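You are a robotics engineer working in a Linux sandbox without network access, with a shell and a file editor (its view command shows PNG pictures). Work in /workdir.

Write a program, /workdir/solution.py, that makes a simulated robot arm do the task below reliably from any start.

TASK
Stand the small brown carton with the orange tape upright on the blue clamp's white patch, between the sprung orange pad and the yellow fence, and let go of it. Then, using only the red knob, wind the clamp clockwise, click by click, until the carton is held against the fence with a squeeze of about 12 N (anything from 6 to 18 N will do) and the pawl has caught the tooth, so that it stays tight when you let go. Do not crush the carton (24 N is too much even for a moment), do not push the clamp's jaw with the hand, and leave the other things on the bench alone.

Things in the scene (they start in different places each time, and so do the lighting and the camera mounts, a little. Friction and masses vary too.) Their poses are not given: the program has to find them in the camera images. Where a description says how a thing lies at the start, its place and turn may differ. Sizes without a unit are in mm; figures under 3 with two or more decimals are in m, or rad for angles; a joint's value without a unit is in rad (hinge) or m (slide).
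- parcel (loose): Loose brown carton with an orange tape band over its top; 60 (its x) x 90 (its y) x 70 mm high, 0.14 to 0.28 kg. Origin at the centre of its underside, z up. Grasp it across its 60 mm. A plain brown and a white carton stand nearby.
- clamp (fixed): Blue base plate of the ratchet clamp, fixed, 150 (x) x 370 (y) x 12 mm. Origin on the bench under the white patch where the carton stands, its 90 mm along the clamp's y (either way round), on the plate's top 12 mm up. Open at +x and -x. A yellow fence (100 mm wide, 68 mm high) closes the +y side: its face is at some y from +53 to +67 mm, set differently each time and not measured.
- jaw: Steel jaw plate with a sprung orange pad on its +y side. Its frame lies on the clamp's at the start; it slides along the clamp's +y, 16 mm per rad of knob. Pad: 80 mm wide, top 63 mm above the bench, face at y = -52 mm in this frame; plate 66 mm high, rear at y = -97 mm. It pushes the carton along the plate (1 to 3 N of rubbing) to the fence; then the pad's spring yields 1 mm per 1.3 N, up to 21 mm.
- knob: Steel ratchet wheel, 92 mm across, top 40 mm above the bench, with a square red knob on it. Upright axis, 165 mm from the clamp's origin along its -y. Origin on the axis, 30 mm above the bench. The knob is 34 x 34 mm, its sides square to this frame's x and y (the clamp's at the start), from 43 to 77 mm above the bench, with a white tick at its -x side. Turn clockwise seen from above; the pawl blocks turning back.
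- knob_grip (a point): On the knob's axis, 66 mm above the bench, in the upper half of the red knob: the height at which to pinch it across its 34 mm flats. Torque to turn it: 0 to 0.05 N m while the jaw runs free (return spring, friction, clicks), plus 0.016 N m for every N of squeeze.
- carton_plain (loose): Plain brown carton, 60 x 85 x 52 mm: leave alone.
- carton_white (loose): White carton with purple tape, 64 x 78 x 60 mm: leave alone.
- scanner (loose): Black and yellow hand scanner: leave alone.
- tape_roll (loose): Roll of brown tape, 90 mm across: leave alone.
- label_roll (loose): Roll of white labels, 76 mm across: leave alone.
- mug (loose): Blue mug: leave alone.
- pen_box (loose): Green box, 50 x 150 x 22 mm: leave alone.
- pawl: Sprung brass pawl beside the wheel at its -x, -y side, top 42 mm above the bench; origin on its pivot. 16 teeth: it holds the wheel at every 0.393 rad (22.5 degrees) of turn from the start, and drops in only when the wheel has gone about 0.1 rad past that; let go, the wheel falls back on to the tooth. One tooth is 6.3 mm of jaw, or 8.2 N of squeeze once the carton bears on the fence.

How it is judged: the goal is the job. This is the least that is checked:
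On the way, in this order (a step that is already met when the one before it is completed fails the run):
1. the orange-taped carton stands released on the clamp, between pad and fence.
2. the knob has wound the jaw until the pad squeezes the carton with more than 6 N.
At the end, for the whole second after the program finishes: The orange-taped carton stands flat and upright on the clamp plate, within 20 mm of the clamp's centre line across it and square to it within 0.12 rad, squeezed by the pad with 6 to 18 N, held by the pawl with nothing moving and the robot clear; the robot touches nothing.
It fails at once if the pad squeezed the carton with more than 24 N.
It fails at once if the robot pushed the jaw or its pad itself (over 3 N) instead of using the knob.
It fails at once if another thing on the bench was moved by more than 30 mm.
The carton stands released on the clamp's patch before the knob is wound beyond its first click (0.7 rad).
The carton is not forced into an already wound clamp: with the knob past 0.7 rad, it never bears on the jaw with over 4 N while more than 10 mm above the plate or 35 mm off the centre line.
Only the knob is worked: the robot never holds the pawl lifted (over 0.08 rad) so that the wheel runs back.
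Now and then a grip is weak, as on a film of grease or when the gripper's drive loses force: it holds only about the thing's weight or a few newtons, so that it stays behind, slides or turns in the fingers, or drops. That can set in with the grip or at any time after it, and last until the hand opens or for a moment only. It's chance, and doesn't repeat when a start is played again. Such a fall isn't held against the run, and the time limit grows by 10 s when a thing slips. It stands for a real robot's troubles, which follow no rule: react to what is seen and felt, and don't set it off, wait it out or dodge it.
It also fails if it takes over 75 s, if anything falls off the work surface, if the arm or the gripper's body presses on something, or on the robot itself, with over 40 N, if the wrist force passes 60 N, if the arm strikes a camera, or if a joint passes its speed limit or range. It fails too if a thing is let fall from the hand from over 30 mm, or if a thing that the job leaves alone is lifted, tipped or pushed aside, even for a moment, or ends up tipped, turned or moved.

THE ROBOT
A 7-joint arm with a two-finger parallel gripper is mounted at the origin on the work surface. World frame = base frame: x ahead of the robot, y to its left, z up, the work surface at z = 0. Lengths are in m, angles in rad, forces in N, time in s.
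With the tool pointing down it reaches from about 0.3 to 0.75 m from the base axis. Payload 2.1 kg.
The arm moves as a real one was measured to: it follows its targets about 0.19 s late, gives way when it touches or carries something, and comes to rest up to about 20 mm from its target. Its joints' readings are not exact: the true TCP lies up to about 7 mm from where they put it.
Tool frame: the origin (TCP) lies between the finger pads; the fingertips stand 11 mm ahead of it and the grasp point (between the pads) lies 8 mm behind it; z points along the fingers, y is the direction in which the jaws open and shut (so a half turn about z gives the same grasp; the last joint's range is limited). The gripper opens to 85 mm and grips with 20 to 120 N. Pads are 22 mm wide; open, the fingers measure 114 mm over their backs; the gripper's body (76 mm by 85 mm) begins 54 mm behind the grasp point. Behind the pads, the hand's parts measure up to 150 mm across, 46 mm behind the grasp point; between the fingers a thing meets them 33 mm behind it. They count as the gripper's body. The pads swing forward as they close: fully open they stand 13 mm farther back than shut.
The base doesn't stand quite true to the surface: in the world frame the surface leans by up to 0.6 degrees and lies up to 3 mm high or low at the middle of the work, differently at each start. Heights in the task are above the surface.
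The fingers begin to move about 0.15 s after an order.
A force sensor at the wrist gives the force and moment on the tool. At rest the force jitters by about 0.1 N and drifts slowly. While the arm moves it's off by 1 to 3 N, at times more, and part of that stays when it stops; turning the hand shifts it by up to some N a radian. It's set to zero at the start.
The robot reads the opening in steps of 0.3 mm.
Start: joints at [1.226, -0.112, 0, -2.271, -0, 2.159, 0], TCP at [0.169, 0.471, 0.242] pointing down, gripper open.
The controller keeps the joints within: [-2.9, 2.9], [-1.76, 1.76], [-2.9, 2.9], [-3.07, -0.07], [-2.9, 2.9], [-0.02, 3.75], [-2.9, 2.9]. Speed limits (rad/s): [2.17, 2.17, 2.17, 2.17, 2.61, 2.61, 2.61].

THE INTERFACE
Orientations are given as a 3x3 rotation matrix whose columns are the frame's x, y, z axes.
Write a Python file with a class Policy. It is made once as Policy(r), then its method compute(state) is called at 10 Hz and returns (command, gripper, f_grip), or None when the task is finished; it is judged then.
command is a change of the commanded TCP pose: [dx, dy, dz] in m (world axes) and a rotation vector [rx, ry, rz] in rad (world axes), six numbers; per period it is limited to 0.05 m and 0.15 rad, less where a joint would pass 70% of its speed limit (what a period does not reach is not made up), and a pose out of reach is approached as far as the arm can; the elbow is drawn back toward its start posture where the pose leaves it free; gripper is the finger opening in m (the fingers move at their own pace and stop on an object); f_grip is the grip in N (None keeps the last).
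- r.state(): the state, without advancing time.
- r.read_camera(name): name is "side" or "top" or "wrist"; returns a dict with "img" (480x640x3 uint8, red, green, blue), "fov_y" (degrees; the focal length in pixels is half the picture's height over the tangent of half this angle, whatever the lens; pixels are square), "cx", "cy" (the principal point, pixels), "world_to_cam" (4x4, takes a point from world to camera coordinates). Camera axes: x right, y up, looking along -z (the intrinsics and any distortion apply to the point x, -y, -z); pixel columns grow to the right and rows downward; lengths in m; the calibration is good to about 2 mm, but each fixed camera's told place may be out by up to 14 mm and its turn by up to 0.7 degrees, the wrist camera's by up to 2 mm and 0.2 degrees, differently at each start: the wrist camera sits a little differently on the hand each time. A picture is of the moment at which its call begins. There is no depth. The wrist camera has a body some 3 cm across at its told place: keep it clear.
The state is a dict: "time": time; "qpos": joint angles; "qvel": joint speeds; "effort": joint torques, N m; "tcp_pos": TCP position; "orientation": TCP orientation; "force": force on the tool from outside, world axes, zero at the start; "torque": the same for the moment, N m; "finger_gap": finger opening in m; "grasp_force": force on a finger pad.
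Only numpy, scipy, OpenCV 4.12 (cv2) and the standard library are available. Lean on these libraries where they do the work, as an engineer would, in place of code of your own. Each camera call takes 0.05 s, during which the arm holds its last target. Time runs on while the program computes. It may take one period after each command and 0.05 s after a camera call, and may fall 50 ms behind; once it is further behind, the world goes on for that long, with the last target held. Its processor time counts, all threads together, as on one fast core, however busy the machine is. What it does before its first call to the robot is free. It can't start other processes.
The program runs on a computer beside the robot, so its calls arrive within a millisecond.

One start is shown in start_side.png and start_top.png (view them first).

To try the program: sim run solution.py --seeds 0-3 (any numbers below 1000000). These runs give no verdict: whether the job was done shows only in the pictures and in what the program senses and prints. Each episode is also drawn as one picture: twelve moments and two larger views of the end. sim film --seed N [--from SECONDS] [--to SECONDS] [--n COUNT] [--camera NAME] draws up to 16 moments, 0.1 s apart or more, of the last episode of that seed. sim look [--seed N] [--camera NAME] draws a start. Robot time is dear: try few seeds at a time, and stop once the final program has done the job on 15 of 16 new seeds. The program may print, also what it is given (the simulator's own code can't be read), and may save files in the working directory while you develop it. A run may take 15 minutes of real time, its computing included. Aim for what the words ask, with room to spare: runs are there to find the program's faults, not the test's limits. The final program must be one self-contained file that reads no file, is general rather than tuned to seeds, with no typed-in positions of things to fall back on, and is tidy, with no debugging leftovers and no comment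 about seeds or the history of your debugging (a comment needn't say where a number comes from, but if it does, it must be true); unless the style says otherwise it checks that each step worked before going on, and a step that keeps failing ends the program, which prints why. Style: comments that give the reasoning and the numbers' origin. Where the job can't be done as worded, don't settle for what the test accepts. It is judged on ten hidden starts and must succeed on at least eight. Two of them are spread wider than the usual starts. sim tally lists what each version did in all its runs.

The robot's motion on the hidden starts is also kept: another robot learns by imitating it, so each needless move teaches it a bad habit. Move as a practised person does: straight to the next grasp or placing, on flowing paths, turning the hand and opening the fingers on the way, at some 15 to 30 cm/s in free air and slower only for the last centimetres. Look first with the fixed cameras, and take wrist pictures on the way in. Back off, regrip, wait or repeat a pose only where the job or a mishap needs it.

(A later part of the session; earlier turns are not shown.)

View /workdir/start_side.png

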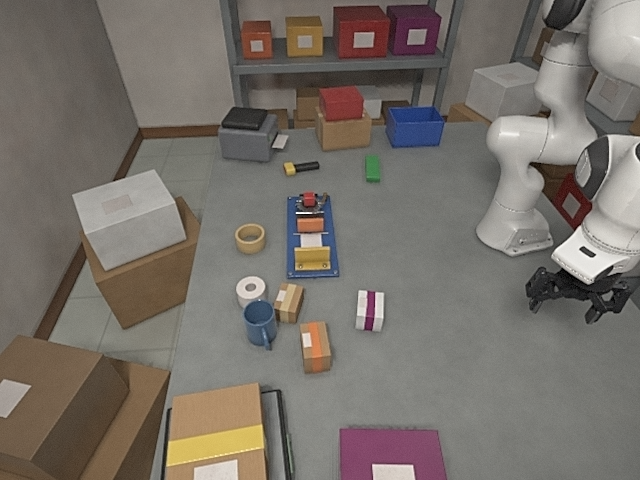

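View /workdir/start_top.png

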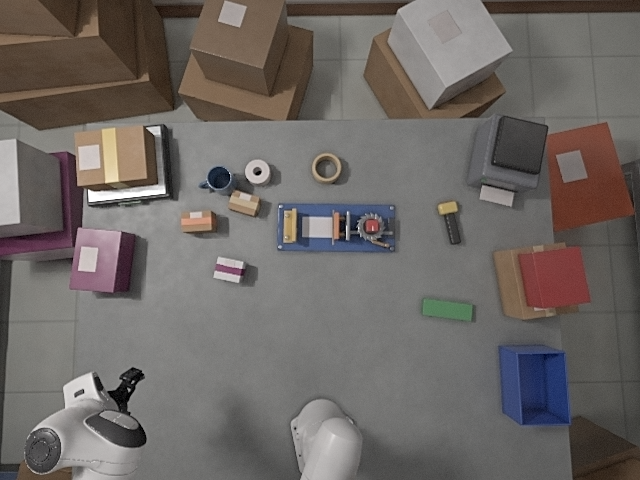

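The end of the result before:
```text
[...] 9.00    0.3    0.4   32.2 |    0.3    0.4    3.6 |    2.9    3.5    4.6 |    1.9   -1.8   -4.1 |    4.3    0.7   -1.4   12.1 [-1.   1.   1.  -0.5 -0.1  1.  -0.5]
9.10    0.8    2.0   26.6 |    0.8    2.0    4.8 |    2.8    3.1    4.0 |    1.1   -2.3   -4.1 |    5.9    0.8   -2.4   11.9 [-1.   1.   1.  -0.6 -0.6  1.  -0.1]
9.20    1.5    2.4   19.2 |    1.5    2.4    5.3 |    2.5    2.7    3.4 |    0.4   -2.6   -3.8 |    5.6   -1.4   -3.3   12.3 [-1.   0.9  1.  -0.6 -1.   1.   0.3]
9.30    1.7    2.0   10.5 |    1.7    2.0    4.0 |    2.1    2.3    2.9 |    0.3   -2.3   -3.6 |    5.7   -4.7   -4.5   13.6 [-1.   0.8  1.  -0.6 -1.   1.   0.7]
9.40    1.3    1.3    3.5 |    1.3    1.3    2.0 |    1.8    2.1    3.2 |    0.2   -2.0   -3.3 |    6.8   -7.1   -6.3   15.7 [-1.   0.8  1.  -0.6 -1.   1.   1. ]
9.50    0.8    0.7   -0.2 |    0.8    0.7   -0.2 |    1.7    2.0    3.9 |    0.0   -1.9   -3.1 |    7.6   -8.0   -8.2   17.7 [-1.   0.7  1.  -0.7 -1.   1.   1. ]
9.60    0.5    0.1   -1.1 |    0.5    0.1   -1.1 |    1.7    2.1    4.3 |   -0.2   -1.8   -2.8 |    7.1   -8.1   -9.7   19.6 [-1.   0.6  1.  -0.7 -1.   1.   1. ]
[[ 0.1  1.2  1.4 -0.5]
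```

```bash
cd /workdir; python3 - <<'E'
s=open('solution.py').read()
a=s.index("def jacobian_at"); b=s.index("# ------------------------------------------------------------------------------------------ task")
s=s[:a]+'''class Arm:
    """Moves the hand along a sum of smooth strokes, which may overlap to round corners or amend a goal.

    Friction and load leave the arm short of its target. What a model of its lag does not explain
    is taken as such an error and added to the command as a trim, except on axes held by a contact.
    """

    DELAY, LAG = 0.14, 0.105        # dead time and time constant, fitted to moves in free air
    MOST_TRIM = np.array([0.03, 0.03, 0.03, 0.2, 0.08, 0.08])
    GAIN, VS = .4, .08

    def __init__(self, state):
        self.pose = np.zeros(6)
        self.sense(state)
        self.start, self.goal, self.sent = self.pose.copy(), self.pose.copy(), self.pose.copy()
        self.strokes = []           # (start time, duration, change)
        self.orders = []            # (time, change sent)
        self.trim = np.zeros(6)
        self.trimmed = ALL

    def sense(self, state):
        self.time = state["time"]
        self.frame = np.eye(4)
        self.frame[:3, :3] = np.asarray(state["orientation"]) @ HAND_IN_TOOL
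        self.frame[:3, 3] = state["tcp_pos"]
        self.pose = pose_of(self.frame, self.pose[3])

'''+s[s.index("    def move(self, axes"):s.index("    def friction_allowance")]+'''    def command(self):
        pending = sum(change * np.exp(-max(self.time - time - self.DELAY, 0) / self.LAG)
                      for time, change in self.orders[-12:])
        error = self.sent - pending - self.pose
        # At speed the error is mostly the lag model's own, which must not be carried into the stop.
        velocity = (self.reference(self.time) - self.reference(self.time - 0.3))[:3] / 0.3
        speed = np.full(6, np.linalg.norm(velocity[XY]))
        speed[Z] = np.linalg.norm(velocity)
        if self.ISO: speed[:] = speed[2]
        gain = self.GAIN / (1 + (speed / self.VS) ** 2)
        self.trim[self.trimmed] += (gain * (error - self.trim))[self.trimmed]
        self.trim = np.clip(self.trim, -self.MOST_TRIM, self.MOST_TRIM)
        change = self.reference(self.time + 0.1) + self.trim - self.sent
        # Kept inside the controller's limits per period, so that self.sent stays its true target.
        change[:3] /= max(1, np.linalg.norm(change[:3]) / 0.049)
        change[3:] /= max(1, np.linalg.norm(change[3:]) / 0.145)
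        turn = frame(self.sent + change)[:3, :3] @ frame(self.sent)[:3, :3].T
        self.sent = self.sent + change
        self.orders.append((self.time, change))
        return np.r_[change[:3], Rotation.from_matrix(turn).as_rotvec()]


'''+s[b:]
open('solution.py','w').write(s)
s=open('sur.py').read()
s=s.replace("T0=.12)","ISO=0)").replace("range(32)","range(48)")
open('sur.py','w').write(s)
E
time python3 sur.py "[{},dict(ISO=1),dict(GAIN=.7),dict(GAIN=.7,VS=.04),dict(GAIN=1,VS=.03),dict(GAIN=.7,VS=.02),dict(GAIN=.7,VS=.04,DELAY=.1),dict(GAIN=.7,VS=.04,DELAY=.1,LAG=.14),dict(GAIN=.7,VS=.04,DELAY=.08,LAG=.1),dict(GAIN=.5,VS=.04,DELAY=.12)]"
```

```text
{} 
  mean [0.3 1.5 1.2 1.4 0.3 3.8 2.1 1.7 0.2 3.2 4.5 0.8]  max [0.8 3.7 3.  3.4 0.7 6.6 4.1 3.3 0.6 6.5 6.2 2.5]
{'ISO': 1} 
  mean [0.4 1.3 1.1 1.5 0.3 3.7 2.4 1.7 0.3 3.2 4.7 0.7]  max [0.9 4.2 3.8 3.  0.8 6.6 5.4 3.2 0.6 6.3 6.3 2.4]
{'GAIN': 0.7} 
  mean [0.3 2.1 1.6 2.1 0.3 3.3 2.2 2.2 0.3 3.2 4.5 1.8]  max [0.6 4.3 3.5 4.6 0.5 5.8 4.5 4.1 0.5 8.5 6.7 3.8]
{'GAIN': 0.7, 'VS': 0.04} 
  mean [0.4 1.7 1.1 1.1 0.4 3.4 1.8 1.5 0.3 3.2 4.3 0.8]  max [0.7 4.1 3.7 2.6 0.8 6.2 4.2 3.3 0.6 8.  6.2 2.4]
{'GAIN': 1, 'VS': 0.03} 
  mean [0.4 1.7 1.3 1.  0.4 3.1 1.6 1.6 0.3 3.3 4.1 0.8]  max [0.6 4.3 3.7 2.5 0.8 6.  3.5 3.4 0.6 8.  6.4 2.4]
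{'GAIN': 0.7, 'VS': 0.02} 
  mean [0.4 1.5 1.  0.9 0.4 3.4 1.6 1.7 0.3 3.2 4.1 1. ]  max [0.8 4.  3.6 2.6 0.7 6.6 4.6 3.2 0.8 6.9 6.2 2. ]
{'GAIN': 0.7, 'VS': 0.04, 'DELAY': 0.1} 
  mean [0.3 2.2 1.9 3.4 0.4 3.3 1.8 3.8 0.3 3.  3.9 2.7]  max [0.6 3.8 3.7 4.4 0.7 6.3 4.3 5.3 0.8 7.9 6.3 4.4]
{'GAIN': 0.7, 'VS': 0.04, 'DELAY': 0.1, 'LAG': 0.14} 
  mean [0.3 2.  1.5 1.3 0.4 3.4 2.2 2.  0.3 3.2 5.7 1. ]  max [0.8 5.2 5.3 2.7 0.9 6.1 5.  3.9 0.6 8.2 8.1 2.8]
{'GAIN': 0.7, 'VS': 0.04, 'DELAY': 0.08, 'LAG': 0.1} 
  mean [0.4 2.6 2.8 5.1 0.5 3.3 1.9 5.7 0.4 3.3 3.5 4.1]  max [0.6 4.6 5.3 5.9 0.7 6.3 6.8 7.5 0.8 9.1 5.8 6.1]
{'GAIN': 0.5, 'VS': 0.04, 'DELAY': 0.12} 
  mean [0.4 1.6 1.1 1.8 0.4 3.5 1.7 2.3 0.3 3.2 4.1 0.9]  max [0.8 3.5 3.2 3.3 0.7 7.  4.3 4.  0.8 7.3 5.9 3. ]

real	1m6.705s
user	4m0.996s
sys	0m0.740s
```

```bash
cd /workdir; python3 - <<'E'
s=open('solution.py').read()
def rep(a,b):
    global s
    assert s.count(a)==1,(a,s.count(a)); s=s.replace(a,b)
rep("    GAIN, VS = .4, .08\n","")
rep("        if self.ISO: speed[:] = speed[2]\n        gain = self.GAIN / (1 + (speed / self.VS) ** 2)","        gain = 0.7 / (1 + (speed / 0.03) ** 2)")
rep("KNOB_FORCE = 0.060, 0.054, 70.0","KNOB_FORCE = 0.060, 0.056, 60.0")
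rep("SPEED, TURN_RATE = 0.19, 0.65 ","SPEED, TURN_RATE = 0.19, 0.75 ")
rep("FINGERTIP = 0.011 ","WIDE_OPEN = 0.085\nFINGERTIP = 0.011 ")
rep("        self.opening, self.grip_force = 0.085, CARTON_FORCE\n","""        self.home = self.arm.pose.copy()
        self.opening, self.grip_force = WIDE_OPEN, CARTON_FORCE
        self.held = None            # the carton's estimate in the hand's frame, while it is held
        self.grip_centre = 0.0      # where the wrist camera sees the middle between the fingers, across them
        self.picture_time = 0.0
""")
rep("""        self.push_up, self.twist = state["force"][2], state["torque"][2]
""","""        self.force, self.twist = np.asarray(state["force"]), state["torque"] @ self.arm.frame[:3, 2]
""")
s=s.replace("self.push_up","self.force[2]")
rep("        self.hand_in_picture = self.arm.frame\n","        self.hand_in_picture, self.picture_time = self.arm.frame, self.arm.time\n")
a=s.index("    def close_in"); 
s=s[:a]+'''    def close_in(self, goal, watch, gate, tolerance, what, delay=0.0):
        """Travel to above goal(), which watch() keeps up to date and confirms, sinking to the gate height over it.

        Returns as soon as the hand is near the gate and lined up (across, along, yaw) to go on down.
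        """
        arm, target = self.arm, goal()
        if np.linalg.norm(arm.pose[XY] - target[XY]) < 0.01:    # already round the thing: no need to rise
            gate = np.clip(arm.goal[2] - target[2], 0, gate)
        duration = arm.travel_time(target)
        arrival = arm.time + delay + duration
        arm.move(LEVEL, target, duration, delay)
        sink = min(duration, 0.4 + 8 * abs(arm.goal[2] - target[2] - gate)) + 0.3
        arm.move_axis(Z, target[2] + gate, sink, arrival + 0.4 - sink - arm.time)
        confirmed = False
        while arm.time < arrival + 3.0:
            yield
            # A picture stretches the period to 0.15 s, and the hand may turn only 0.15 rad in one.
            turning = abs(arm.reference(arm.time + 0.15)[3] - arm.reference(arm.time)[3]) > 0.13
            if turning and arm.time < self.picture_time + 0.3:
                continue
            confirmed = watch()
            target, left = goal(), max(arrival - arm.time, 0.35)
            arm.move(LEVEL, target, left)
            arm.move_axis(Z, target[2] + gate, left)
            miss = pose_of(np.linalg.inv(frame(target)) @ arm.frame)
            if confirmed and (abs(miss[[0, 1, 3]]) < tolerance).all() and miss[2] < gate + 0.03:
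                return
        raise Mishap(f"could not {'line up with' if confirmed else 'see'} {what}")

    def straddle(self, goal, watch, what):
        """Lower the open fingers round a thing, feeling for anything in their way."""
        arm, unloaded = self.arm, self.force[2]
        duration = 0.35 + 6 * abs(arm.pose[2] - goal()[2])
        end = arm.time + duration
        arm.move(Z, goal(), duration)
        while arm.time < end + 1.5:
            yield
            if self.force[2] - unloaded > 8:
                arm.halt()
                arm.move_axis(Z, arm.pose[2] + 0.04, 0.5)
                yield from self.wait(0.7)
                raise Mishap(f"the fingers met something above {what}")
            if arm.time < end - 0.2:
                watch()
                arm.move(ALL, goal(), 0.35)
            # What is left of the way is covered before the fingers meet.
            elif (arm.pose[2] - arm.goal[2] < 0.005
                  and np.linalg.norm(arm.pose[XY] - arm.goal[XY]) < (0.003 if arm.time < end + 0.6 else 0.006)):
                return
        raise Mishap(f"the hand did not get down to {what}")

    def grip(self, width, force, what):
        self.opening, self.grip_force = 0.0, force
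        yield from self.wait(1.5, lambda: self.gap < width + 0.005)
        self.arm.trimmed = []
        firm = yield from self.wait(0.4, lambda: self.pad_force > 0.6 * force)
        if abs(self.gap - width) > 0.004:
            raise Mishap(f"the fingers closed to {1000 * self.gap:.0f} mm on {what}")
        if not firm:
            raise Mishap(f"the grip on {what} is weak")

    def let_go(self, opening):
        self.opening, self.held = opening, None
        if not (yield from self.wait(2.0, lambda: self.gap > opening - 0.012)):
            raise Failure("the fingers do not open")
        self.arm.trimmed = ALL

    def rise(self, height):
        if self.arm.goal[2] < height:
            duration = 0.35 + 4 * (height - self.arm.goal[2])
            self.arm.move_axis(Z, height, duration)
            yield from self.wait(duration)

'''+s[s.index("    # The carton\n"):s.index("    def load_carton")]+'''    def load_carton(self):
        if self.held is None:
            if self.carton_in_place():      # it may have slipped out just where it belongs
                self.arm.move_axis(Z, self.over_carton(), 0.5)
                return
            yield from self.pick_carton()
        if (yield from self.lift_carton()):
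            yield from self.place_carton()

    def over_carton(self):
        """The TCP height at which the fingertips clear the standing carton."""
        return self.carton.value[2] + CARTON_HEIGHT + FINGERTIP + 0.007

    def pick_carton(self):
        arm, grasp = self.arm, self.carton_grasp()

        def goal():
            return self.hand_pose(self.carton.frame @ grasp @ offset(x=-self.grip_centre))

        def watch():
            if np.linalg.norm(arm.pose[XY] - self.carton.value[XY]) < 0.13:     # in the camera's field
                self.see(self.carton, self.look(), 0.04)
            return self.carton.fits >= 2

        self.opening = CARTON_OPENING
        gate = CARTON_HEIGHT + FINGERTIP + 0.005 - grasp[2, 3]
        yield from self.close_in(goal, watch, gate, (0.004, 0.008, 0.06), "the carton")
        if self.surveyed is not None:
            # The fixed camera is out by much the same for everything it saw.
            shift, self.surveyed = self.carton.value[XY] - self.surveyed, None
            self.clamp.value[XY] += shift
            self.mugs = [mug + shift for mug in self.mugs]
        yield from self.straddle(goal, watch, "the carton")
        yield from self.grip(CARTON_WIDTH, CARTON_FORCE, "the carton")
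        # The fingers have centred and squared the carton, and it looks alike either way round.
        _, along, up, *_ = pose_of(np.linalg.inv(arm.frame) @ self.carton.frame)
        self.held = Estimate(lambda pose: carton_boxes(self.hand_in_picture @ frame(pose)),
                             (self.grip_centre, along, up, 0, 0, 0), (0.002, 0.002, 0.002, 0.015, 0.015, 0.015))
        self.picked_at, self.picked_depth = arm.pose.copy(), up

    def slid(self):
        return self.picked_depth - self.held.value[2]

    def set_back_if_sliding(self):
        """Only a new grip mends a weak one, so a sliding carton goes back while its place is still below."""
        arm = self.arm
        if self.slid() > 0.007 and np.linalg.norm(arm.pose[XY] - self.picked_at[XY]) < 0.012:
            arm.halt()
            duration = 0.3 + 6 * max(arm.goal[2] - self.picked_at[2] - self.slid(), 0)
            arm.move(ALL, self.picked_at + self.slid() * UP, duration)
            unloaded = self.force[2]
            yield from self.wait(duration + 0.2, lambda: self.force[2] - unloaded > 8)
            self.held = None
            raise Mishap("the carton slid in the fingers")

    def lift_carton(self):
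        """Start the lift, and return once the carton is seen to come along."""
        arm, start, end = self.arm, self.arm.pose[2], self.arm.time + 2.0
        height = self.carry_height() - self.held.value[2]
        arm.trimmed = ALL
        arm.move_axis(Z, height, 0.8)
        while arm.pose[2] < min(start + 0.012, height - 0.01):
            if arm.time > end:
                raise Failure("the carton cannot be lifted")
            yield
            self.see_held(self.look())
            yield from self.set_back_if_sliding()

    def place_carton(self):
        arm = self.arm

        def goal():
            # Toward the middle of the slot, but wholly on the patch, which is 4 mm longer at each end.
            along = min((PAD_FACE + self.clamp.value[FENCE]) / 2, 0.003)
            return self.hand_pose(self.clamp.frame @ offset(y=along, z=PLATE_TOP) @ np.linalg.inv(self.held.frame))

        def watch():
            view = self.look()
            self.see_held(view)
            if np.linalg.norm(arm.pose[XY] - self.clamp.value[XY]) < 0.2:
                self.see_clamp(view, self.hand_in_picture @ self.held.frame)
            return self.clamp.fits >= 2

        # The slot leaves at least 7 mm at each end of the carton.
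        gate = FENCE_TOP + 0.008 - PLATE_TOP
        for _ in self.close_in(goal, watch, gate, (0.006, 0.0035, 0.04), "the clamp", 0.05):
            yield from self.set_back_if_sliding()
            yield
        # Aim a little into the plate, so that the slow end of the stroke is felt to land.
        hanging, end, press = self.force[2], arm.time + 0.95, 0.003 * UP
        arm.move(Z, goal() - press, end - arm.time)
        while self.force[2] - hanging < 4:
            if arm.time < end - 0.2:
                watch()
                arm.move(ALL, goal() - press, 0.35)
            elif arm.pose[2] < goal()[2] - 0.004 or arm.time > end + 1.0:
                break       # it is down, but slides in the fingers instead of bearing on them
            elif arm.time > end:
                arm.move(Z, arm.goal - press / 2, 0.2)
            yield
        arm.halt()
        if arm.pose[2] > goal()[2] + 0.015:
            raise Mishap("the carton landed on the pad or the fence")
        arm.trimmed = []
        self.grip_centre = np.clip(apply(self.held.frame, np.array([0, 0, CARTON_GRIP_HEIGHT]))[0], -0.004, 0.004)
        self.carton = Estimate(carton_model, pose_of(arm.frame @ self.held.frame),
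                               (0.003, 0.003, 0.003, 0.03, 0.01, 0.01))
        yield from self.let_go(WIDE_OPEN)
        arm.move_axis(Z, self.over_carton(), 0.5)
        for _ in range(2):
            yield
            view = self.look()
            self.carton.update(view, 0.008)
            self.see_clamp(view, self.carton.frame)
            if self.carton_in_place():
                return
        raise Mishap("the carton does not stand square on the patch")

'''+s[s.index("    def carton_in_place"):s.index("    def find_carton_again")]+'''    def find_carton_again(self):
        """After a mishap: unless the carton is still held, open the hand and see where the carton now stands."""
        arm = self.arm
        arm.halt()
        if self.held is not None:
            return
        yield from self.let_go(CARTON_OPENING if self.opening < CARTON_OPENING else self.opening)
        # It often stands where it stood, between the fingers.
        yield
        again = Estimate(carton_model, self.carton.value, (0.006, 0.006, 0.003, 0.08, 0.01, 0.01))
        if again.update(self.look(), 0.012, least=55):
            self.carton = again
            across, along, _, yaw, *_ = pose_of(np.linalg.inv(again.frame) @ arm.frame)
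            if np.hypot(across, along) > 0.008 or abs(wrap(yaw, np.pi)) > 0.1:
                yield from self.rise(self.over_carton() + 0.01)
            return
        yield from self.rise(0.15)
        if self.spot_carton(("wrist", "side", "top")):
            return
        # The hand itself may hide it: draw up and back toward the start, clear of the fixed cameras' view.
        aside = arm.goal + (self.home - arm.goal) * [0.6, 0.6, 1, 0, 1, 1]
        duration = arm.travel_time(aside)
        arm.move(ALL, aside, duration)
        yield from self.wait(duration)
        if not self.spot_carton(("top", "side", "wrist")):
            raise Failure("the carton is nowhere to be seen standing upright")

    def spot_carton(self, cameras):
        for camera in cameras:
            view = self.look(camera)
            pose = find_carton(view)
            if pose is not None:
                x, y, _ = apply(np.linalg.inv(self.clamp.frame), pose[:3])
                pose[2] = self.clamp.value[2] + PLATE_TOP * (abs(x) < 0.075 and -0.1 < y < 0.12)
                self.adopt_carton(pose, view)
                if camera == "wrist":
                    self.see(self.carton, view, 0.012)
                return True
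        return False

    # The knob

    def wind_clamp(self):
        self.knob_held_at = self.clamp.value[KNOB]
        if self.tooth is None or self.clamp.value[KNOB] < (self.tooth - 0.5) * TOOTH:
            yield from self.take_knob()
            yield from self.turn_knob()
            yield from self.ease_onto_pawl()
            yield from self.find_knob_again()
            if self.clamp.value[KNOB] < (self.tooth - 0.5) * TOOTH:
                raise Mishap("the wheel ran back when it was let go")
        yield from self.rise(self.over_carton() + 0.02)
        print(f"Done: the pawl holds tooth {self.tooth}, a squeeze of about {self.squeeze_at(self.tooth * TOOTH):.0f} N.")

    def take_knob(self):
        arm = self.arm

        def goal():
            knob = self.clamp.frame @ offset(y=KNOB_Y, z=KNOB_GRIP_HEIGHT, yaw=-self.clamp.value[KNOB])
            return self.hand_pose(knob @ offset(x=-self.grip_centre))

        def watch():
            if np.linalg.norm(arm.pose[XY] - self.carton.value[XY]) > CARTON_LENGTH / 2:
                self.opening = KNOB_OPENING
            return self.see_clamp(self.look(), self.carton.frame)

        # The delay lets the fingertips rise above the pad and the jaw before they pass them.
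        gate = KNOB_TOP + FINGERTIP + 0.003 - KNOB_GRIP_HEIGHT
        yield from self.close_in(goal, watch, gate, (0.005, 0.008, 0.06), "the knob", 0.15)
        yield from self.straddle(goal, watch, "the knob")
        self.idle_force, self.idle_twist, self.unwound_yaw = self.force, self.twist, self.clamp.value[3]
        yield from self.grip(KNOB_WIDTH, KNOB_FORCE, "the knob")

    def hold_knob(self):
        """One period with the knob in the hand. Returns the knob's angle and the torque on it."""
        arm = self.arm
        # The knob's axis is fixed, so the hand gives way to any load beyond the sensor's error.
        load = self.force - self.idle_force
        arm.trim[:3] += 0.00025 * load * max(0, 1 - 1.5 / (np.linalg.norm(load) + 1e-9))
        arm.trimmed = YAW
        yield
        self.knob_held_at = self.unwound_yaw - arm.pose[3]
        # A square knob cannot turn in the fingers without prising them apart.
        if abs(self.gap - KNOB_WIDTH) > 0.002:
            raise Mishap("the knob slipped in the fingers")
        return self.knob_held_at, self.twist - self.idle_twist

    def touch_angle(self):
        """The knob's angle at which the carton meets the fence."""
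        return (np.clip(self.clamp.value[FENCE], *FENCE_RANGE) - PAD_FACE - CARTON_LENGTH) / JAW_PER_RAD

    def squeeze_at(self, angle):
        return (angle - self.touch_angle()) * SQUEEZE_PER_RAD

    def turn_knob(self):
        arm = self.arm
        self.tooth = round((self.touch_angle() + SQUEEZE / SQUEEZE_PER_RAD) / TOOTH)
        print("fence", self.clamp.value[FENCE], "touch", self.touch_angle(), "gc", self.grip_centre)
        top = self.tooth * TOOTH + PAST_TOOTH
        duration = 0.5 + (top - self.knob_held_at) / 0.75
        arm.move_axis(YAW, self.unwound_yaw - top, duration)
        while True:
            angle, torque = yield from self.hold_knob()
            if angle > top - 0.015 or torque > 0.38:
                return

    def ease_onto_pawl(self):
        """Turn back until the pawl is felt to take the load."""
        arm, seat = self.arm, self.tooth * TOOTH
        arm.halt()
        arm.move_axis(YAW, self.unwound_yaw - seat + 0.07, 0.6)
        end = arm.time + 1.3
        while arm.time < end:
            angle, torque = yield from self.hold_knob()
            if torque < 0.05:
                return

    def find_knob_again(self):
        """Let go of the knob, and see on which tooth the wheel rests."""
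        self.arm.halt()
        self.arm.goal[:] = self.arm.start[:] = self.arm.pose
        self.arm.strokes = []
        yield from self.let_go(KNOB_OPENING + 0.006)
'''
s=s.replace('''        self.arm.halt()
        self.arm.goal[:] = self.arm.start[:] = self.arm.pose
        self.arm.strokes = []
        yield from self.let_go(KNOB_OPENING + 0.006)
''','''        self.arm.halt()
        yield from self.let_go(max(self.opening, KNOB_OPENING))
        # It has fallen back from where the hand had it. A square looks the same every four teeth.
        highest = int(self.knob_held_at / TOOTH + 0.5)
        for _ in range(TRIES):
            view = self.look()
            view.screens.append(self.carton.boxes[0])
            guesses = [np.r_[self.clamp.value[:KNOB], tooth * TOOTH] for tooth in range(max(highest - 3, 0), highest + 1)]
            best = best_pose(view, clamp_model, guesses, 0.3)
            if best is not None:
                seen = Estimate(clamp_model, best, (0.004, 0.004, 0.003, 0.02, 0.005, 0.005, 1e-5, 0.03))
                if seen.update(view):
                    self.clamp = seen
                    return
            yield
        raise Failure("the wrist camera does not show where the knob rests")
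''')
rep("        if (yield from self.lift_carton()):\n            yield from self.place_carton()","        yield from self.lift_carton()\n        yield from self.place_carton()")
rep("ALL = LEVEL + Z\n","ALL = LEVEL + Z\nUP = np.eye(6)[2]\n")
rep("        self.picture_time = 0.0\n","        self.tooth = None           # the tooth to wind to\n        self.picture_time = 0.0\n")
rep("""        if self.gap < CARTON_WIDTH - 0.008:
""","""        if self.gap < CARTON_WIDTH - 0.008:
            self.held = None
""")
open('solution.py','w').write(s)
E
cat > tq.py <<'E'
from tools import *
from solution import *
import sys
for k in sys.argv[1:]:
  L=load(int(k));print('---',k)
  f=[v for i,n,ok,v,sg,b in L['fits'] if n=='clamp'][-1];touch=(f[6]+.052-.09)/.016;print('touch',touch,'final knob',f[7],f[7]/TOOTH)
  for s,o,t,d in L['steps']:
    if d['uy'] is None: continue
    R=s['orientation']@HAND_IN_TOOL;th=d['uy']-pose_of(np.block([[R,np.zeros((3,1))],[np.zeros((1,3)),1]]),d['pose'][3])[3];tw=s['torque']@R[:,2]-d['it']
    print('%.2f %-12s th %.3f tw %6.3f excess %6.3f'%(s['time'],d['ph'][:12],th,tw,tw-max(0,th-touch)*.333),s['force'].round(1),(d['pose'][:3]*1000).round(1),'%.1f'%(s['finger_gap']*1000))
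E
cat solution.py rec.py > t.py; sim run t.py --seeds 2-4; python3 tq.py -3 -2 -1
```

```text
seed 2: ran (17.77 s, 0.12 s of it while the program computed)
  peaks (forces smoothed over 0.04 s; joint_speed as a share of its limit): {'wrist_N': 16.74, 'joint_speed': 0.54}
  printed:
    fence 0.06566105827922401 touch 1.7288161424515014 gc 0.0005784191326206396
    Done: the pawl holds tooth 6, a squeeze of about 13 N.
    d/run_1799218290932.pkl
seed 3: ran (16.23 s, 0.18 s of it while the program computed)
  peaks (forces smoothed over 0.04 s; joint_speed as a share of its limit): {'wrist_N': 17.87, 'joint_speed': 0.38}
  printed:
    fence 0.06123853150821156 touch 1.4524082192632226 gc 0.0007998237147989584
    Done: the pawl holds tooth 5, a squeeze of about 11 N.
    d/run_1799218290932.pkl
seed 4: ran (17.3 s, 0.15 s of it while the program computed)
  peaks (forces smoothed over 0.04 s; joint_speed as a share of its limit): {'wrist_N': 12.92, 'joint_speed': 0.46}
  printed:
    fence 0.06075488952499974 touch 1.4221805953124835 gc 0.0007563249892331449
    Done: the pawl holds tooth 5, a squeeze of about 11 N.
    d/run_1799218290933.pkl
seed 2 drawn, picture: /workdir/pics/film_7_2.png
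seed 3 drawn, picture: /workdir/pics/film_7_3.png
seed 4 drawn, picture: /workdir/pics/film_7_4.png
3 run
--- -3
touch 1.4985492290075941 final knob -0.001719934885087742 -0.004379778220126482
9.68 take_knob/gr th -0.003 tw -0.001 excess -0.001 [ 0.8  0.2 -0.2] [490.3 -95.   63. ] 54.1
9.78 take_knob/gr th -0.002 tw  0.005 excess  0.005 [0.3 0.1 0. ] [490.7 -95.9  59. ] 54.1
9.88 take_knob/gr th -0.002 tw  0.004 excess  0.004 [ 0.4  0.4 -0.4] [491.3 -96.3  57.8] 48.3
9.98 take_knob/gr th -0.001 tw  0.305 excess  0.305 [-13.6   2.9  17.2] [490.1 -96.5  58. ] 33.7
10.08 turn_knob/wa th -0.000 tw  0.072 excess  0.072 [-6.1  0.6  5.3] [490.1 -96.6  58.2] 33.0
10.18 turn_knob/wa th 0.000 tw  0.089 excess  0.089 [-6.4  1.3  6.3] [490.1 -96.6  58.2] 33.0
10.28 turn_knob/wa th 0.001 tw  0.081 excess  0.081 [-6.3  1.2  6.1] [490.1 -96.6  58.2] 33.0
10.38 turn_knob/wa th 0.001 tw  0.090 excess  0.090 [-6.3  1.6  6.4] [490.1 -96.6  58.2] 33.0
10.48 turn_knob/wa th 0.002 tw  0.077 excess  0.077 [-6.3  2.3  6.5] [490.  -96.6  58.2] 33.0
10.58 turn_knob/wa th 0.012 tw  0.101 excess  0.101 [-6.6  2.6  6.4] [490.  -96.7  58.2] 33.0
10.68 turn_knob/wa th 0.039 tw  0.112 excess  0.112 [-8.4  1.9  7.2] [490.1 -96.7  58.2] 33.0
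10.78 turn_knob/wa th 0.080 tw  0.115 excess  0.115 [-8.7  3.2  6.9] [490.  -96.7  58.2] 33.0
10.88 turn_knob/wa th 0.130 tw  0.128 excess  0.128 [-9.1  1.7  7.1] [489.9 -96.7  58.2] 33.0
10.98 turn_knob/wa th 0.187 tw  0.142 excess  0.142 [-9.1  1.3  7.7] [489.8 -96.6  58.2] 33.0
11.08 turn_knob/wa th 0.249 tw  0.151 excess  0.151 [-10.4   1.    8. ] [489.7 -96.6  58.2] 33.0
11.18 turn_knob/wa th 0.317 tw  0.142 excess  0.142 [-9.8  1.5  7.3] [489.5 -96.6  58.2] 33.0
11.28 turn_knob/wa th 0.391 tw  0.134 excess  0.134 [-9.6  2.3  7. ] [489.4 -96.6  58.2] 33.0
11.38 turn_knob/wa th 0.469 tw  0.138 excess  0.138 [-9.8  2.2  7. ] [489.2 -96.6  58.2] 33.0
11.48 turn_knob/wa th 0.550 tw  0.166 excess  0.166 [-10.    2.8   6.1] [489.1 -96.6  58.2] 33.0
11.58 turn_knob/wa th 0.635 tw  0.147 excess  0.147 [-10.6   2.9   6.4] [488.9 -96.5  58.2] 33.0
11.68 turn_knob/wa th 0.723 tw  0.154 excess  0.154 [-11.1   2.    5.8] [488.7 -96.5  58.2] 33.0
11.78 turn_knob/wa th 0.814 tw  0.149 excess  0.149 [-10.1   2.9   5.8] [488.6 -96.4  58.3] 33.0
11.88 turn_knob/wa th 0.906 tw  0.160 excess  0.160 [-11.5   3.3   6.7] [488.4 -96.3  58.3] 33.0
11.98 turn_knob/wa th 0.999 tw  0.165 excess  0.165 [-10.7   1.7   5.7] [488.3 -96.2  58.3] 33.0
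12.08 turn_knob/wa th 1.093 tw  0.163 excess  0.163 [-10.8   3.    4.6] [488.1 -96.   58.3] 33.0
12.18 turn_knob/wa th 1.187 tw  0.142 excess  0.142 [-11.8   3.2   6.2] [488.  -95.9  58.3] 33.0
12.28 turn_knob/wa th 1.280 tw  0.135 excess  0.135 [-11.6   2.9   5.2] [487.9 -95.7  58.3] 33.0
12.38 turn_knob/wa th 1.371 tw  0.150 excess  0.150 [-11.3   3.1   5.5] [487.8 -95.5  58.3] 33.0
12.48 turn_knob/wa th 1.459 tw  0.185 excess  0.185 [-12.2   3.3   5.3] [487.7 -95.4  58.3] 33.0
12.58 turn_knob/wa th 1.544 tw  0.209 excess  0.194 [-10.9   3.6   4.7] [487.6 -95.2  58.3] 33.0
12.68 turn_knob/wa th 1.625 tw  0.216 excess  0.174 [-11.3   3.    4.9] [487.6 -95.   58.3] 33.0
12.78 turn_knob/wa th 1.702 tw  0.256 excess  0.188 [-11.1   2.8   4. ] [487.6 -94.8  58.3] 33.0
12.88 turn_knob/wa th 1.774 tw  0.272 excess  0.181 [-10.6   3.    4.1] [487.6 -94.7  58.3] 33.0
12.98 turn_knob/wa th 1.840 tw  0.286 excess  0.172 [-10.4   2.5   4. ] [487.6 -94.5  58.3] 33.0
13.08 turn_knob/wa th 1.902 tw  0.300 excess  0.166 [-11.1   4.    3.4] [487.6 -94.4  58.3] 33.0
13.18 turn_knob/wa th 1.956 tw  0.312 excess  0.159 [-10.9   4.    4.6] [487.6 -94.3  58.3] 33.0
13.28 turn_knob/wa th 2.004 tw  0.320 excess  0.151 [-10.3   4.4   4. ] [487.6 -94.2  58.3] 33.0
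13.38 turn_knob/wa th 2.045 tw  0.343 excess  0.161 [-10.6   4.6   3.5] [487.6 -94.1  58.3] 33.0
13.48 turn_knob/wa th 2.078 tw  0.358 excess  0.165 [-10.9   4.2   3.4] [487.6 -94.   58.3] 33.0
13.58 turn_knob/wa th 2.103 tw  0.354 excess  0.153 [-11.1   4.4   3.2] [487.7 -94.   58.3] 33.0
13.68 turn_knob/wa th 2.120 tw  0.359 excess  0.152 [-10.5   3.9   3.2] [487.7 -93.9  58.3] 33.0
13.78 turn_knob/wa th 2.130 tw  0.363 excess  0.152 [-11.2   3.5   3.7] [487.7 -93.9  58.3] 33.0
13.88 turn_knob/wa th 2.134 tw  0.372 excess  0.160 [-11.3   2.8   4. ] [487.7 -93.8  58.3] 33.0
13.98 turn_knob/wa th 2.136 tw  0.380 excess  0.167 [-12.    3.1   5.7] [487.7 -93.8  58.3] 33.0
14.08 turn_knob/wa th 2.138 tw  0.379 excess  0.166 [-12.    3.1   5.9] [487.7 -93.8  58.3] 33.0
14.18 turn_knob/wa th 2.138 tw  0.377 excess  0.164 [-11.9   2.7   6.3] [487.7 -93.8  58.3] 33.0
14.28 turn_knob/wa th 2.138 tw  0.343 excess  0.130 [-12.3   3.    6.2] [487.7 -93.8  58.3] 33.0
14.38 turn_knob/wa th 2.134 tw  0.341 excess  0.129 [-12.    2.2   5.9] [487.7 -93.8  58.2] 33.0
14.48 turn_knob/wa th 2.123 tw  0.322 excess  0.114 [-12.3   2.1   5.5] [487.7 -93.7  58.2] 33.0
14.58 turn_knob/wa th 2.096 tw  0.320 excess  0.121 [-12.2   2.2   5.7] [487.7 -93.8  58.3] 33.0
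14.68 turn_knob/wa th 2.060 tw  0.298 excess  0.111 [-11.7   1.8   5.9] [487.7 -93.8  58.3] 33.0
14.78 turn_knob/wa th 2.022 tw  0.294 excess  0.119 [-11.5   1.5   5.7] [487.7 -93.9  58.3] 33.0
14.88 turn_knob/wa th 1.991 tw  0.291 excess  0.127 [-11.4   1.8   6.2] [487.6 -94.   58.3] 33.0
14.98 turn_knob/wa th 1.970 tw  0.281 excess  0.124 [-11.6   1.7   6. ] [487.6 -94.   58.3] 33.0
15.08 turn_knob/wa th 1.960 tw  0.276 excess  0.123 [-11.5   1.5   5.9] [487.6 -94.   58.3] 33.0
15.18 turn_knob/wa th 1.956 tw  0.279 excess  0.126 [-11.7   1.5   5.6] [487.6 -94.   58.3] 33.0
15.28 leave_knob/l th 1.954 tw  0.273 excess  0.121 [-11.7   1.5   5.5] [487.6 -94.   58.3] 33.0
15.38 leave_knob/l th 1.953 tw  0.271 excess  0.119 [-11.4   1.5   5.8] [487.6 -94.   58.3] 33.0
15.48 leave_knob/l th 1.953 tw  0.010 excess -0.141 [-1.7 -0.3 -0.1] [488.5 -94.2  58.1] 38.9
15.58 leave_knob/w th 1.953 tw  0.005 excess -0.147 [-1.5 -0.3 -0.3] [493.7 -94.9  59.9] 53.1
15.73 leave_knob/w th 1.953 tw  0.004 excess -0.148 [-1.3  0.4 -0.2] [494.9 -95.   60.5] 54.1
15.83 leave_knob/w th 1.950 tw  0.001 excess -0.149 [-1.5  0.1 -0.3] [495.7 -95.1  61. ] 54.1
15.93 leave_knob/w th 1.942 tw -0.000 excess -0.148 [-1.3  0.3 -0.3] [497.9 -95.7  62.8] 54.1
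16.03 leave_knob/w th 1.932 tw -0.003 excess -0.148 [-1.7 -0.2 -1.2] [500.5 -96.5  68.3] 54.1
16.13 leave_knob/w th 1.924 tw  0.000 excess -0.141 [-2.3 -0.3 -1.5] [501.7 -96.8  79.8] 54.1
16.23 leave_knob/w th 1.917 tw -0.003 excess -0.142 [-1.2  0.9 -0.5] [502.  -96.9  95.9] 54.1
16.33 leave_knob/w th 1.913 tw  0.007 excess -0.131 [-1.2  0.1  1.3] [501.  -97.  111.8] 54.1
16.43              th 1.910 tw  0.005 excess -0.132 [-1.2  0.3  1.1] [499.2 -97.3 126.3] 54.1
--- -2
touch 1.7288161424515014 final knob 2.3601900477938442 6.010174603882993
10.52 take_knob/gr th 0.000 tw  0.000 excess  0.000 [ 0.3  0.  -0.6] [ 534.  -246.3   55.3] 56.1
10.62 take_knob/gr th -0.000 tw -0.000 excess -0.000 [ 0.2 -0.2 -0.4] [ 535.2 -247.5   54.1] 56.1
10.72 take_knob/gr th -0.003 tw -0.010 excess -0.010 [ 0.3  0.4 -0. ] [ 536.4 -247.7   54.5] 50.2
10.82 take_knob/gr th -0.007 tw  0.101 excess  0.101 [-15.2   4.   16. ] [ 536.2 -247.3   54.9] 35.3
10.92 turn_knob/ho th -0.009 tw  0.039 excess  0.039 [-5.7  1.9  5.4] [ 535.1 -247.1   55.2] 33.4
11.02 turn_knob/ho th -0.011 tw  0.033 excess  0.033 [-5.4  1.8  4.2] [ 535.1 -247.    55.2] 33.4
11.12 turn_knob/ho th -0.011 tw  0.041 excess  0.041 [-5.   2.   3.4] [ 535.1 -247.1   55.2] 33.4
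11.22 turn_knob/ho th -0.010 tw  0.085 excess  0.085 [-4.7  2.5  3.1] [ 535.1 -247.1   55.2] 33.4
11.32 turn_knob/ho th 0.001 tw  0.088 excess  0.088 [-4.7  2.3  2.6] [ 535.1 -247.1   55.3] 33.4
11.42 turn_knob/ho th 0.025 tw  0.080 excess  0.080 [-3.4  1.9  1.9] [ 535.  -247.    55.3] 33.4
11.52 turn_knob/ho th 0.059 tw  0.080 excess  0.080 [-3.   1.3  0.5] [ 534.9 -247.    55.3] 33.4
11.62 turn_knob/ho th 0.100 tw  0.069 excess  0.069 [-2.7  1.3 -0. ] [ 534.8 -246.9   55.3] 33.4
11.72 turn_knob/ho th 0.147 tw  0.090 excess  0.090 [-2.5  1.3  0.6] [ 534.6 -246.9   55.3] 33.4
11.82 turn_knob/ho th 0.201 tw  0.089 excess  0.089 [-2.4  0.7  0.6] [ 534.5 -246.8   55.3] 33.4
11.92 turn_knob/ho th 0.260 tw  0.082 excess  0.082 [-2.2  1.6  0.2] [ 534.3 -246.8   55.3] 33.4
12.02 turn_knob/ho th 0.326 tw  0.068 excess  0.068 [-2.1  1.9 -0.4] [ 534.2 -246.7   55.3] 33.4
12.12 turn_knob/ho th 0.398 tw  0.065 excess  0.065 [-1.5  1.8 -1.1] [ 534.  -246.6   55.3] 33.4
12.22 turn_knob/ho th 0.475 tw  0.049 excess  0.049 [-0.8  1.5 -0.3] [ 533.8 -246.5   55.3] 33.4
12.32 turn_knob/ho th 0.557 tw  0.086 excess  0.086 [-1.5  1.4 -0.3] [ 533.7 -246.3   55.3] 33.4
12.42 turn_knob/ho th 0.645 tw  0.084 excess  0.084 [-1.9  1.9 -0.1] [ 533.5 -246.1   55.3] 33.4
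12.52 turn_knob/ho th 0.737 tw  0.089 excess  0.089 [-1.2  0.2 -1.2] [ 533.4 -245.9   55.3] 33.4
12.62 turn_knob/ho th 0.833 tw  0.076 excess  0.076 [-1.3  0.3 -0.5] [ 533.2 -245.7   55.3] 33.4
12.72 turn_knob/ho th 0.932 tw  0.103 excess  0.103 [-0.7  0.8 -0.9] [ 533.1 -245.5   55.3] 33.4
12.82 turn_knob/ho th 1.032 tw  0.092 excess  0.092 [-1.   1.9 -1.6] [ 533.  -245.2   55.3] 33.4
12.92 turn_knob/ho th 1.133 tw  0.084 excess  0.084 [-1.7  1.3 -2.8] [ 532.9 -244.9   55.3] 33.4
13.02 turn_knob/ho th 1.236 tw  0.074 excess  0.074 [-0.4  0.9 -3.1] [ 532.8 -244.6   55.3] 33.4
13.12 turn_knob/ho th 1.338 tw  0.091 excess  0.091 [ 0.2  0.8 -3.4] [ 532.8 -244.4   55.3] 33.4
13.22 turn_knob/ho th 1.440 tw  0.086 excess  0.086 [ 0.2  0.  -4.6] [ 532.8 -244.1   55.4] 33.4
13.32 turn_knob/ho th 1.540 tw  0.066 excess  0.066 [ 1.1  1.  -4.9] [ 532.8 -243.8   55.4] 33.4
13.42 turn_knob/ho th 1.639 tw  0.062 excess  0.062 [ 0.6  0.  -5.1] [ 532.9 -243.5   55.4] 33.4
13.52 turn_knob/ho th 1.735 tw  0.113 excess  0.111 [ 1.   0.2 -5.2] [ 533.  -243.3   55.4] 33.4
13.62 turn_knob/ho th 1.826 tw  0.134 excess  0.102 [ 1.1 -0.6 -4.1] [ 533.1 -243.1   55.4] 33.4
13.72 turn_knob/ho th 1.915 tw  0.161 excess  0.099 [ 0.4 -0.1 -4.4] [ 533.2 -242.9   55.4] 33.4
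13.82 turn_knob/ho th 1.999 tw  0.182 excess  0.092 [ 0.5  0.2 -4.2] [ 533.3 -242.7   55.4] 33.4
13.92 turn_knob/ho th 2.079 tw  0.229 excess  0.112 [ 0.6  1.  -3.4] [ 533.5 -242.6   55.4] 33.4
14.02 turn_knob/ho th 2.153 tw  0.244 excess  0.103 [-0.2  0.2 -3.5] [ 533.6 -242.4   55.4] 33.4
14.12 turn_knob/ho th 2.222 tw  0.257 excess  0.092 [ 0.7  1.2 -3.3] [ 533.8 -242.3   55.3] 33.4
14.22 turn_knob/ho th 2.285 tw  0.268 excess  0.083 [-0.4  1.1 -3.4] [ 533.9 -242.2   55.3] 33.4
14.32 turn_knob/ho th 2.342 tw  0.288 excess  0.084 [ 0.6  1.8 -3. ] [ 534.  -242.1   55.3] 33.4
14.42 turn_knob/ho th 2.391 tw  0.301 excess  0.081 [ 0.6  1.4 -3. ] [ 534.1 -242.1   55.3] 33.4
14.52 turn_knob/ho th 2.434 tw  0.314 excess  0.079 [ 0.2  1.6 -3.1] [ 534.2 -242.    55.3] 33.4
14.62 turn_knob/ho th 2.468 tw  0.341 excess  0.095 [ 0.3  2.4 -2.3] [ 534.3 -242.    55.3] 33.4
14.72 turn_knob/ho th 2.495 tw  0.348 excess  0.093 [ 0.4  1.7 -2. ] [ 534.4 -242.    55.3] 33.4
14.82 ease_onto_pa th 2.513 tw  0.361 excess  0.099 [-0.8  1.  -1.4] [ 534.4 -241.9   55.3] 33.4
14.92 ease_onto_pa th 2.524 tw  0.360 excess  0.095 [-1.6  0.5 -0.4] [ 534.5 -241.8   55.3] 33.4
15.02 ease_onto_pa th 2.523 tw  0.325 excess  0.061 [-2.5  1.2  3.5] [ 534.4 -241.8   55.2] 33.4
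15.12 ease_onto_pa th 2.513 tw  0.304 excess  0.042 [-3.3  1.1  3.8] [ 534.5 -241.8   55.2] 33.4
15.22 ease_onto_pa th 2.485 tw  0.293 excess  0.041 [-3.   1.1  2.7] [ 534.5 -241.8   55.2] 33.4
15.32 ease_onto_pa th 2.435 tw  0.262 excess  0.027 [-3.6  1.   3.4] [ 534.4 -241.8   55.2] 33.4
15.42 ease_onto_pa th 2.378 tw  0.256 excess  0.040 [-2.6  0.8  2.5] [ 534.3 -241.9   55.2] 33.4
15.52 find_knob_ag th 2.335 tw -0.022 excess -0.224 [-2.5  1.1  1.8] [ 534.3 -241.9   55.2] 33.4
15.62 find_knob_ag th 2.327 tw -0.681 excess -0.880 [-1.8  1.2  1.6] [ 534.3 -241.8   55.3] 33.4
15.72 find_knob_ag th 2.317 tw  0.006 excess -0.190 [-0.5  0.   0.4] [ 533.5 -242.5   54.9] 39.2
15.82 rise/wait    th 2.298 tw -0.003 excess -0.193 [-0.7  0.2  0.4] [ 533.1 -243.9   54.6] 53.8
15.97 rise/wait    th 2.281 tw  0.004 excess -0.180 [-0.4 -0.3  0.2] [ 533.1 -243.9   54.5] 56.1
16.07 rise/wait    th 2.279 tw -0.008 excess -0.191 [-0.7  0.3 -0.3] [ 533.2 -243.9   54.7] 56.1
16.17 rise/wait    th 2.280 tw -0.001 excess -0.185 [-1.2 -0.  -1.3] [ 534.5 -244.9   58. ] 56.1
16.27 rise/wait    th 2.281 tw -0.002 excess -0.185 [-0.5 -0.2 -1. ] [ 536.1 -246.4   66.7] 56.1
16.37 rise/wait    th 2.279 tw  0.001 excess -0.183 [-0.4 -0.5  0.3] [ 537.1 -247.1   81. ] 56.1
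16.47              th 2.277 tw -0.006 excess -0.189 [-0.4 -1.6 -0.1] [ 537.8 -247.1   97.9] 56.1
--- -1
touch 1.4221805953124862 final knob 1.9702092997756198 5.017096783758587
10.55 take_knob/gr th -0.007 tw  0.000 excess  0.000 [-0.1 -0.1 -0.4] [ 600.  -261.6   61.4] 56.1
10.65 take_knob/gr th -0.006 tw  0.004 excess  0.004 [-0.1 -0.4 -0.5] [ 601.5 -263.2   60.3] 56.1
10.75 take_knob/gr th -0.006 tw -0.005 excess -0.005 [ 0.  -0.4 -0.5] [ 602.6 -264.1   60.9] 50.2
10.85 take_knob/gr th -0.008 tw  0.128 excess  0.128 [-15.6   5.4  16.4] [ 602.7 -264.2   61.6] 35.3
10.95 turn_knob/ho th -0.010 tw  0.054 excess  0.054 [-4.9  2.1  4.1] [ 601.6 -264.    61.8] 33.4
11.05 turn_knob/ho th -0.011 tw  0.048 excess  0.048 [-4.9  2.   4.1] [ 601.5 -264.    61.8] 33.4
11.15 turn_knob/ho th -0.011 tw  0.056 excess  0.056 [-4.5  1.9  3.7] [ 601.5 -264.    61.8] 33.4
11.25 turn_knob/ho th -0.006 tw  0.100 excess  0.100 [-4.9  2.2  3.2] [ 601.5 -264.    61.8] 33.4
11.35 turn_knob/ho th 0.010 tw  0.121 excess  0.121 [-6.5  2.3  3.3] [ 601.5 -264.    61.9] 33.4
11.45 turn_knob/ho th 0.037 tw  0.114 excess  0.114 [-5.   2.4  2.5] [ 601.4 -263.9   61.9] 33.4
11.55 turn_knob/ho th 0.073 tw  0.107 excess  0.107 [-4.5  1.5  1.5] [ 601.1 -263.9   61.9] 33.4
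11.65 turn_knob/ho th 0.117 tw  0.107 excess  0.107 [-3.7  0.9  0.8] [ 600.9 -263.8   61.9] 33.4
11.75 turn_knob/ho th 0.168 tw  0.115 excess  0.115 [-3.4  1.3  0.3] [ 600.6 -263.7   61.9] 33.4
11.85 turn_knob/ho th 0.226 tw  0.111 excess  0.111 [-3.7  0.9  0.9] [ 600.3 -263.6   61.9] 33.4
11.95 turn_knob/ho th 0.291 tw  0.110 excess  0.110 [-3.4  1.9  1.3] [ 600.  -263.5   61.9] 33.4
12.05 turn_knob/ho th 0.363 tw  0.105 excess  0.105 [-3.1  1.9  0.3] [ 599.6 -263.3   61.9] 33.4
12.15 turn_knob/ho th 0.441 tw  0.086 excess  0.086 [-3.2  1.9  0.4] [ 599.3 -263.    61.9] 33.4
12.25 turn_knob/ho th 0.526 tw  0.103 excess  0.103 [-2.4  3.1 -0.5] [ 598.9 -262.7   61.9] 33.4
12.35 turn_knob/ho th 0.615 tw  0.108 excess  0.108 [-1.9  2.1  0.6] [ 598.6 -262.4   61.9] 33.4
12.45 turn_knob/ho th 0.708 tw  0.103 excess  0.103 [-2.7  2.  -0.2] [ 598.2 -262.    61.9] 33.4
12.55 turn_knob/ho th 0.805 tw  0.094 excess  0.094 [-2.3  2.  -0.6] [ 597.9 -261.6   61.9] 33.4
12.65 turn_knob/ho th 0.903 tw  0.110 excess  0.110 [-2.   2.7  0. ] [ 597.6 -261.1   61.9] 33.4
12.75 turn_knob/ho th 1.002 tw  0.102 excess  0.102 [-3.8  2.8  0.2] [ 597.4 -260.6   61.9] 33.4
12.85 turn_knob/ho th 1.102 tw  0.092 excess  0.092 [-2.8  2.8 -0.4] [ 597.2 -260.1   61.9] 33.4
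12.95 turn_knob/ho th 1.202 tw  0.084 excess  0.084 [-2.5  2.3 -0.5] [ 597.1 -259.6   61.9] 33.4
13.05 turn_knob/ho th 1.300 tw  0.088 excess  0.088 [-2.3  2.9  0.2] [ 597.  -259.    61.9] 33.4
13.15 turn_knob/ho th 1.396 tw  0.121 excess  0.121 [-1.8  2.3 -1.3] [ 597.  -258.5   61.9] 33.4
13.25 turn_knob/ho th 1.488 tw  0.143 excess  0.121 [-1.7  3.3 -1. ] [ 597.  -258.    61.9] 33.4
13.35 turn_knob/ho th 1.577 tw  0.154 excess  0.103 [-2.8  3.3 -0.3] [ 597.1 -257.5   61.9] 33.4
13.45 turn_knob/ho th 1.661 tw  0.169 excess  0.089 [-0.7  2.9 -0.3] [ 597.2 -257.1   61.9] 33.4
13.55 turn_knob/ho th 1.740 tw  0.219 excess  0.113 [-0.8  2.5 -0.9] [ 597.3 -256.7   61.9] 33.4
13.65 turn_knob/ho th 1.814 tw  0.235 excess  0.104 [-1.2  2.9 -1.5] [ 597.5 -256.3   61.9] 33.4
13.75 turn_knob/ho th 1.881 tw  0.251 excess  0.098 [-1.   2.  -1.2] [ 597.7 -256.    61.9] 33.4
13.85 turn_knob/ho th 1.941 tw  0.260 excess  0.087 [-0.4  2.4 -1.1] [ 597.8 -255.7   61.9] 33.4
13.95 turn_knob/ho th 1.994 tw  0.269 excess  0.078 [-0.4  2.8 -1.3] [ 598.  -255.5   61.9] 33.4
14.05 turn_knob/ho th 2.039 tw  0.291 excess  0.085 [-0.1  3.4 -1.1] [ 598.1 -255.3   61.9] 33.4
14.15 turn_knob/ho th 2.076 tw  0.298 excess  0.081 [ 0.5  3.6 -1. ] [ 598.3 -255.2   61.9] 33.4
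14.25 turn_knob/ho th 2.103 tw  0.328 excess  0.101 [ 0.4  3.  -1.3] [ 598.4 -255.1   61.9] 33.4
14.35 ease_onto_pa th 2.122 tw  0.328 excess  0.095 [-0.1  2.4 -1. ] [ 598.4 -254.9   61.9] 33.4
14.45 ease_onto_pa th 2.132 tw  0.322 excess  0.085 [-0.1  1.3 -0.7] [ 598.5 -254.8   61.9] 33.4
14.55 ease_onto_pa th 2.131 tw  0.281 excess  0.045 [-0.2  1.3 -0.5] [ 598.5 -254.8   61.9] 33.4
14.65 ease_onto_pa th 2.122 tw  0.262 excess  0.029 [-0.6  0.7 -0.5] [ 598.6 -254.7   61.9] 33.4
14.75 ease_onto_pa th 2.094 tw  0.245 excess  0.022 [-0.7  0.1 -0.7] [ 598.5 -254.8   61.9] 33.4
14.85 ease_onto_pa th 2.043 tw  0.218 excess  0.012 [-0.6 -0.2 -0.6] [ 598.4 -255.    61.9] 33.4
14.95 ease_onto_pa th 1.986 tw  0.224 excess  0.037 [-0.9  0.6 -0.6] [ 598.2 -255.2   61.9] 33.4
15.05 find_knob_ag th 1.943 tw -0.322 excess -0.496 [-0.6  0.2 -0.7] [ 598.1 -255.3   61.9] 33.4
15.15 find_knob_ag th 1.937 tw -0.840 excess -1.011 [-0.1  0.8 -0.7] [ 598.1 -255.2   61.9] 33.4
15.25 find_knob_ag th 1.926 tw -0.010 excess -0.178 [0.2 0.5 0.1] [ 597.8 -255.9   61.7] 39.2
15.35 rise/wait    th 1.904 tw -0.010 excess -0.171 [ 0.6  0.4 -0.1] [ 598.9 -255.7   62.6] 53.8
15.50 rise/wait    th 1.885 tw -0.008 excess -0.162 [ 0.3  1.5 -0.1] [ 599.4 -255.    63.2] 56.1
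15.60 rise/wait    th 1.883 tw -0.007 excess -0.161 [ 0.4  1.8 -0.2] [ 599.6 -255.4   64. ] 56.1
15.70 rise/wait    th 1.885 tw -0.017 excess -0.171 [-0.2  0.9 -0.6] [ 600.  -258.2   67.3] 56.1
15.80 rise/wait    th 1.889 tw -0.019 excess -0.174 [-0.3  1.4 -1.3] [ 601.  -261.6   75.6] 56.1
15.90 rise/wait    th 1.891 tw -0.015 excess -0.171 [ 0.1 -0.  -0.3] [ 602.  -263.7   89.3] 56.1
16.00              th 1.890 tw -0.014 excess -0.170 [ 0.  -0.4  0.5] [ 603.  -264.2  105.6] 56.1
```

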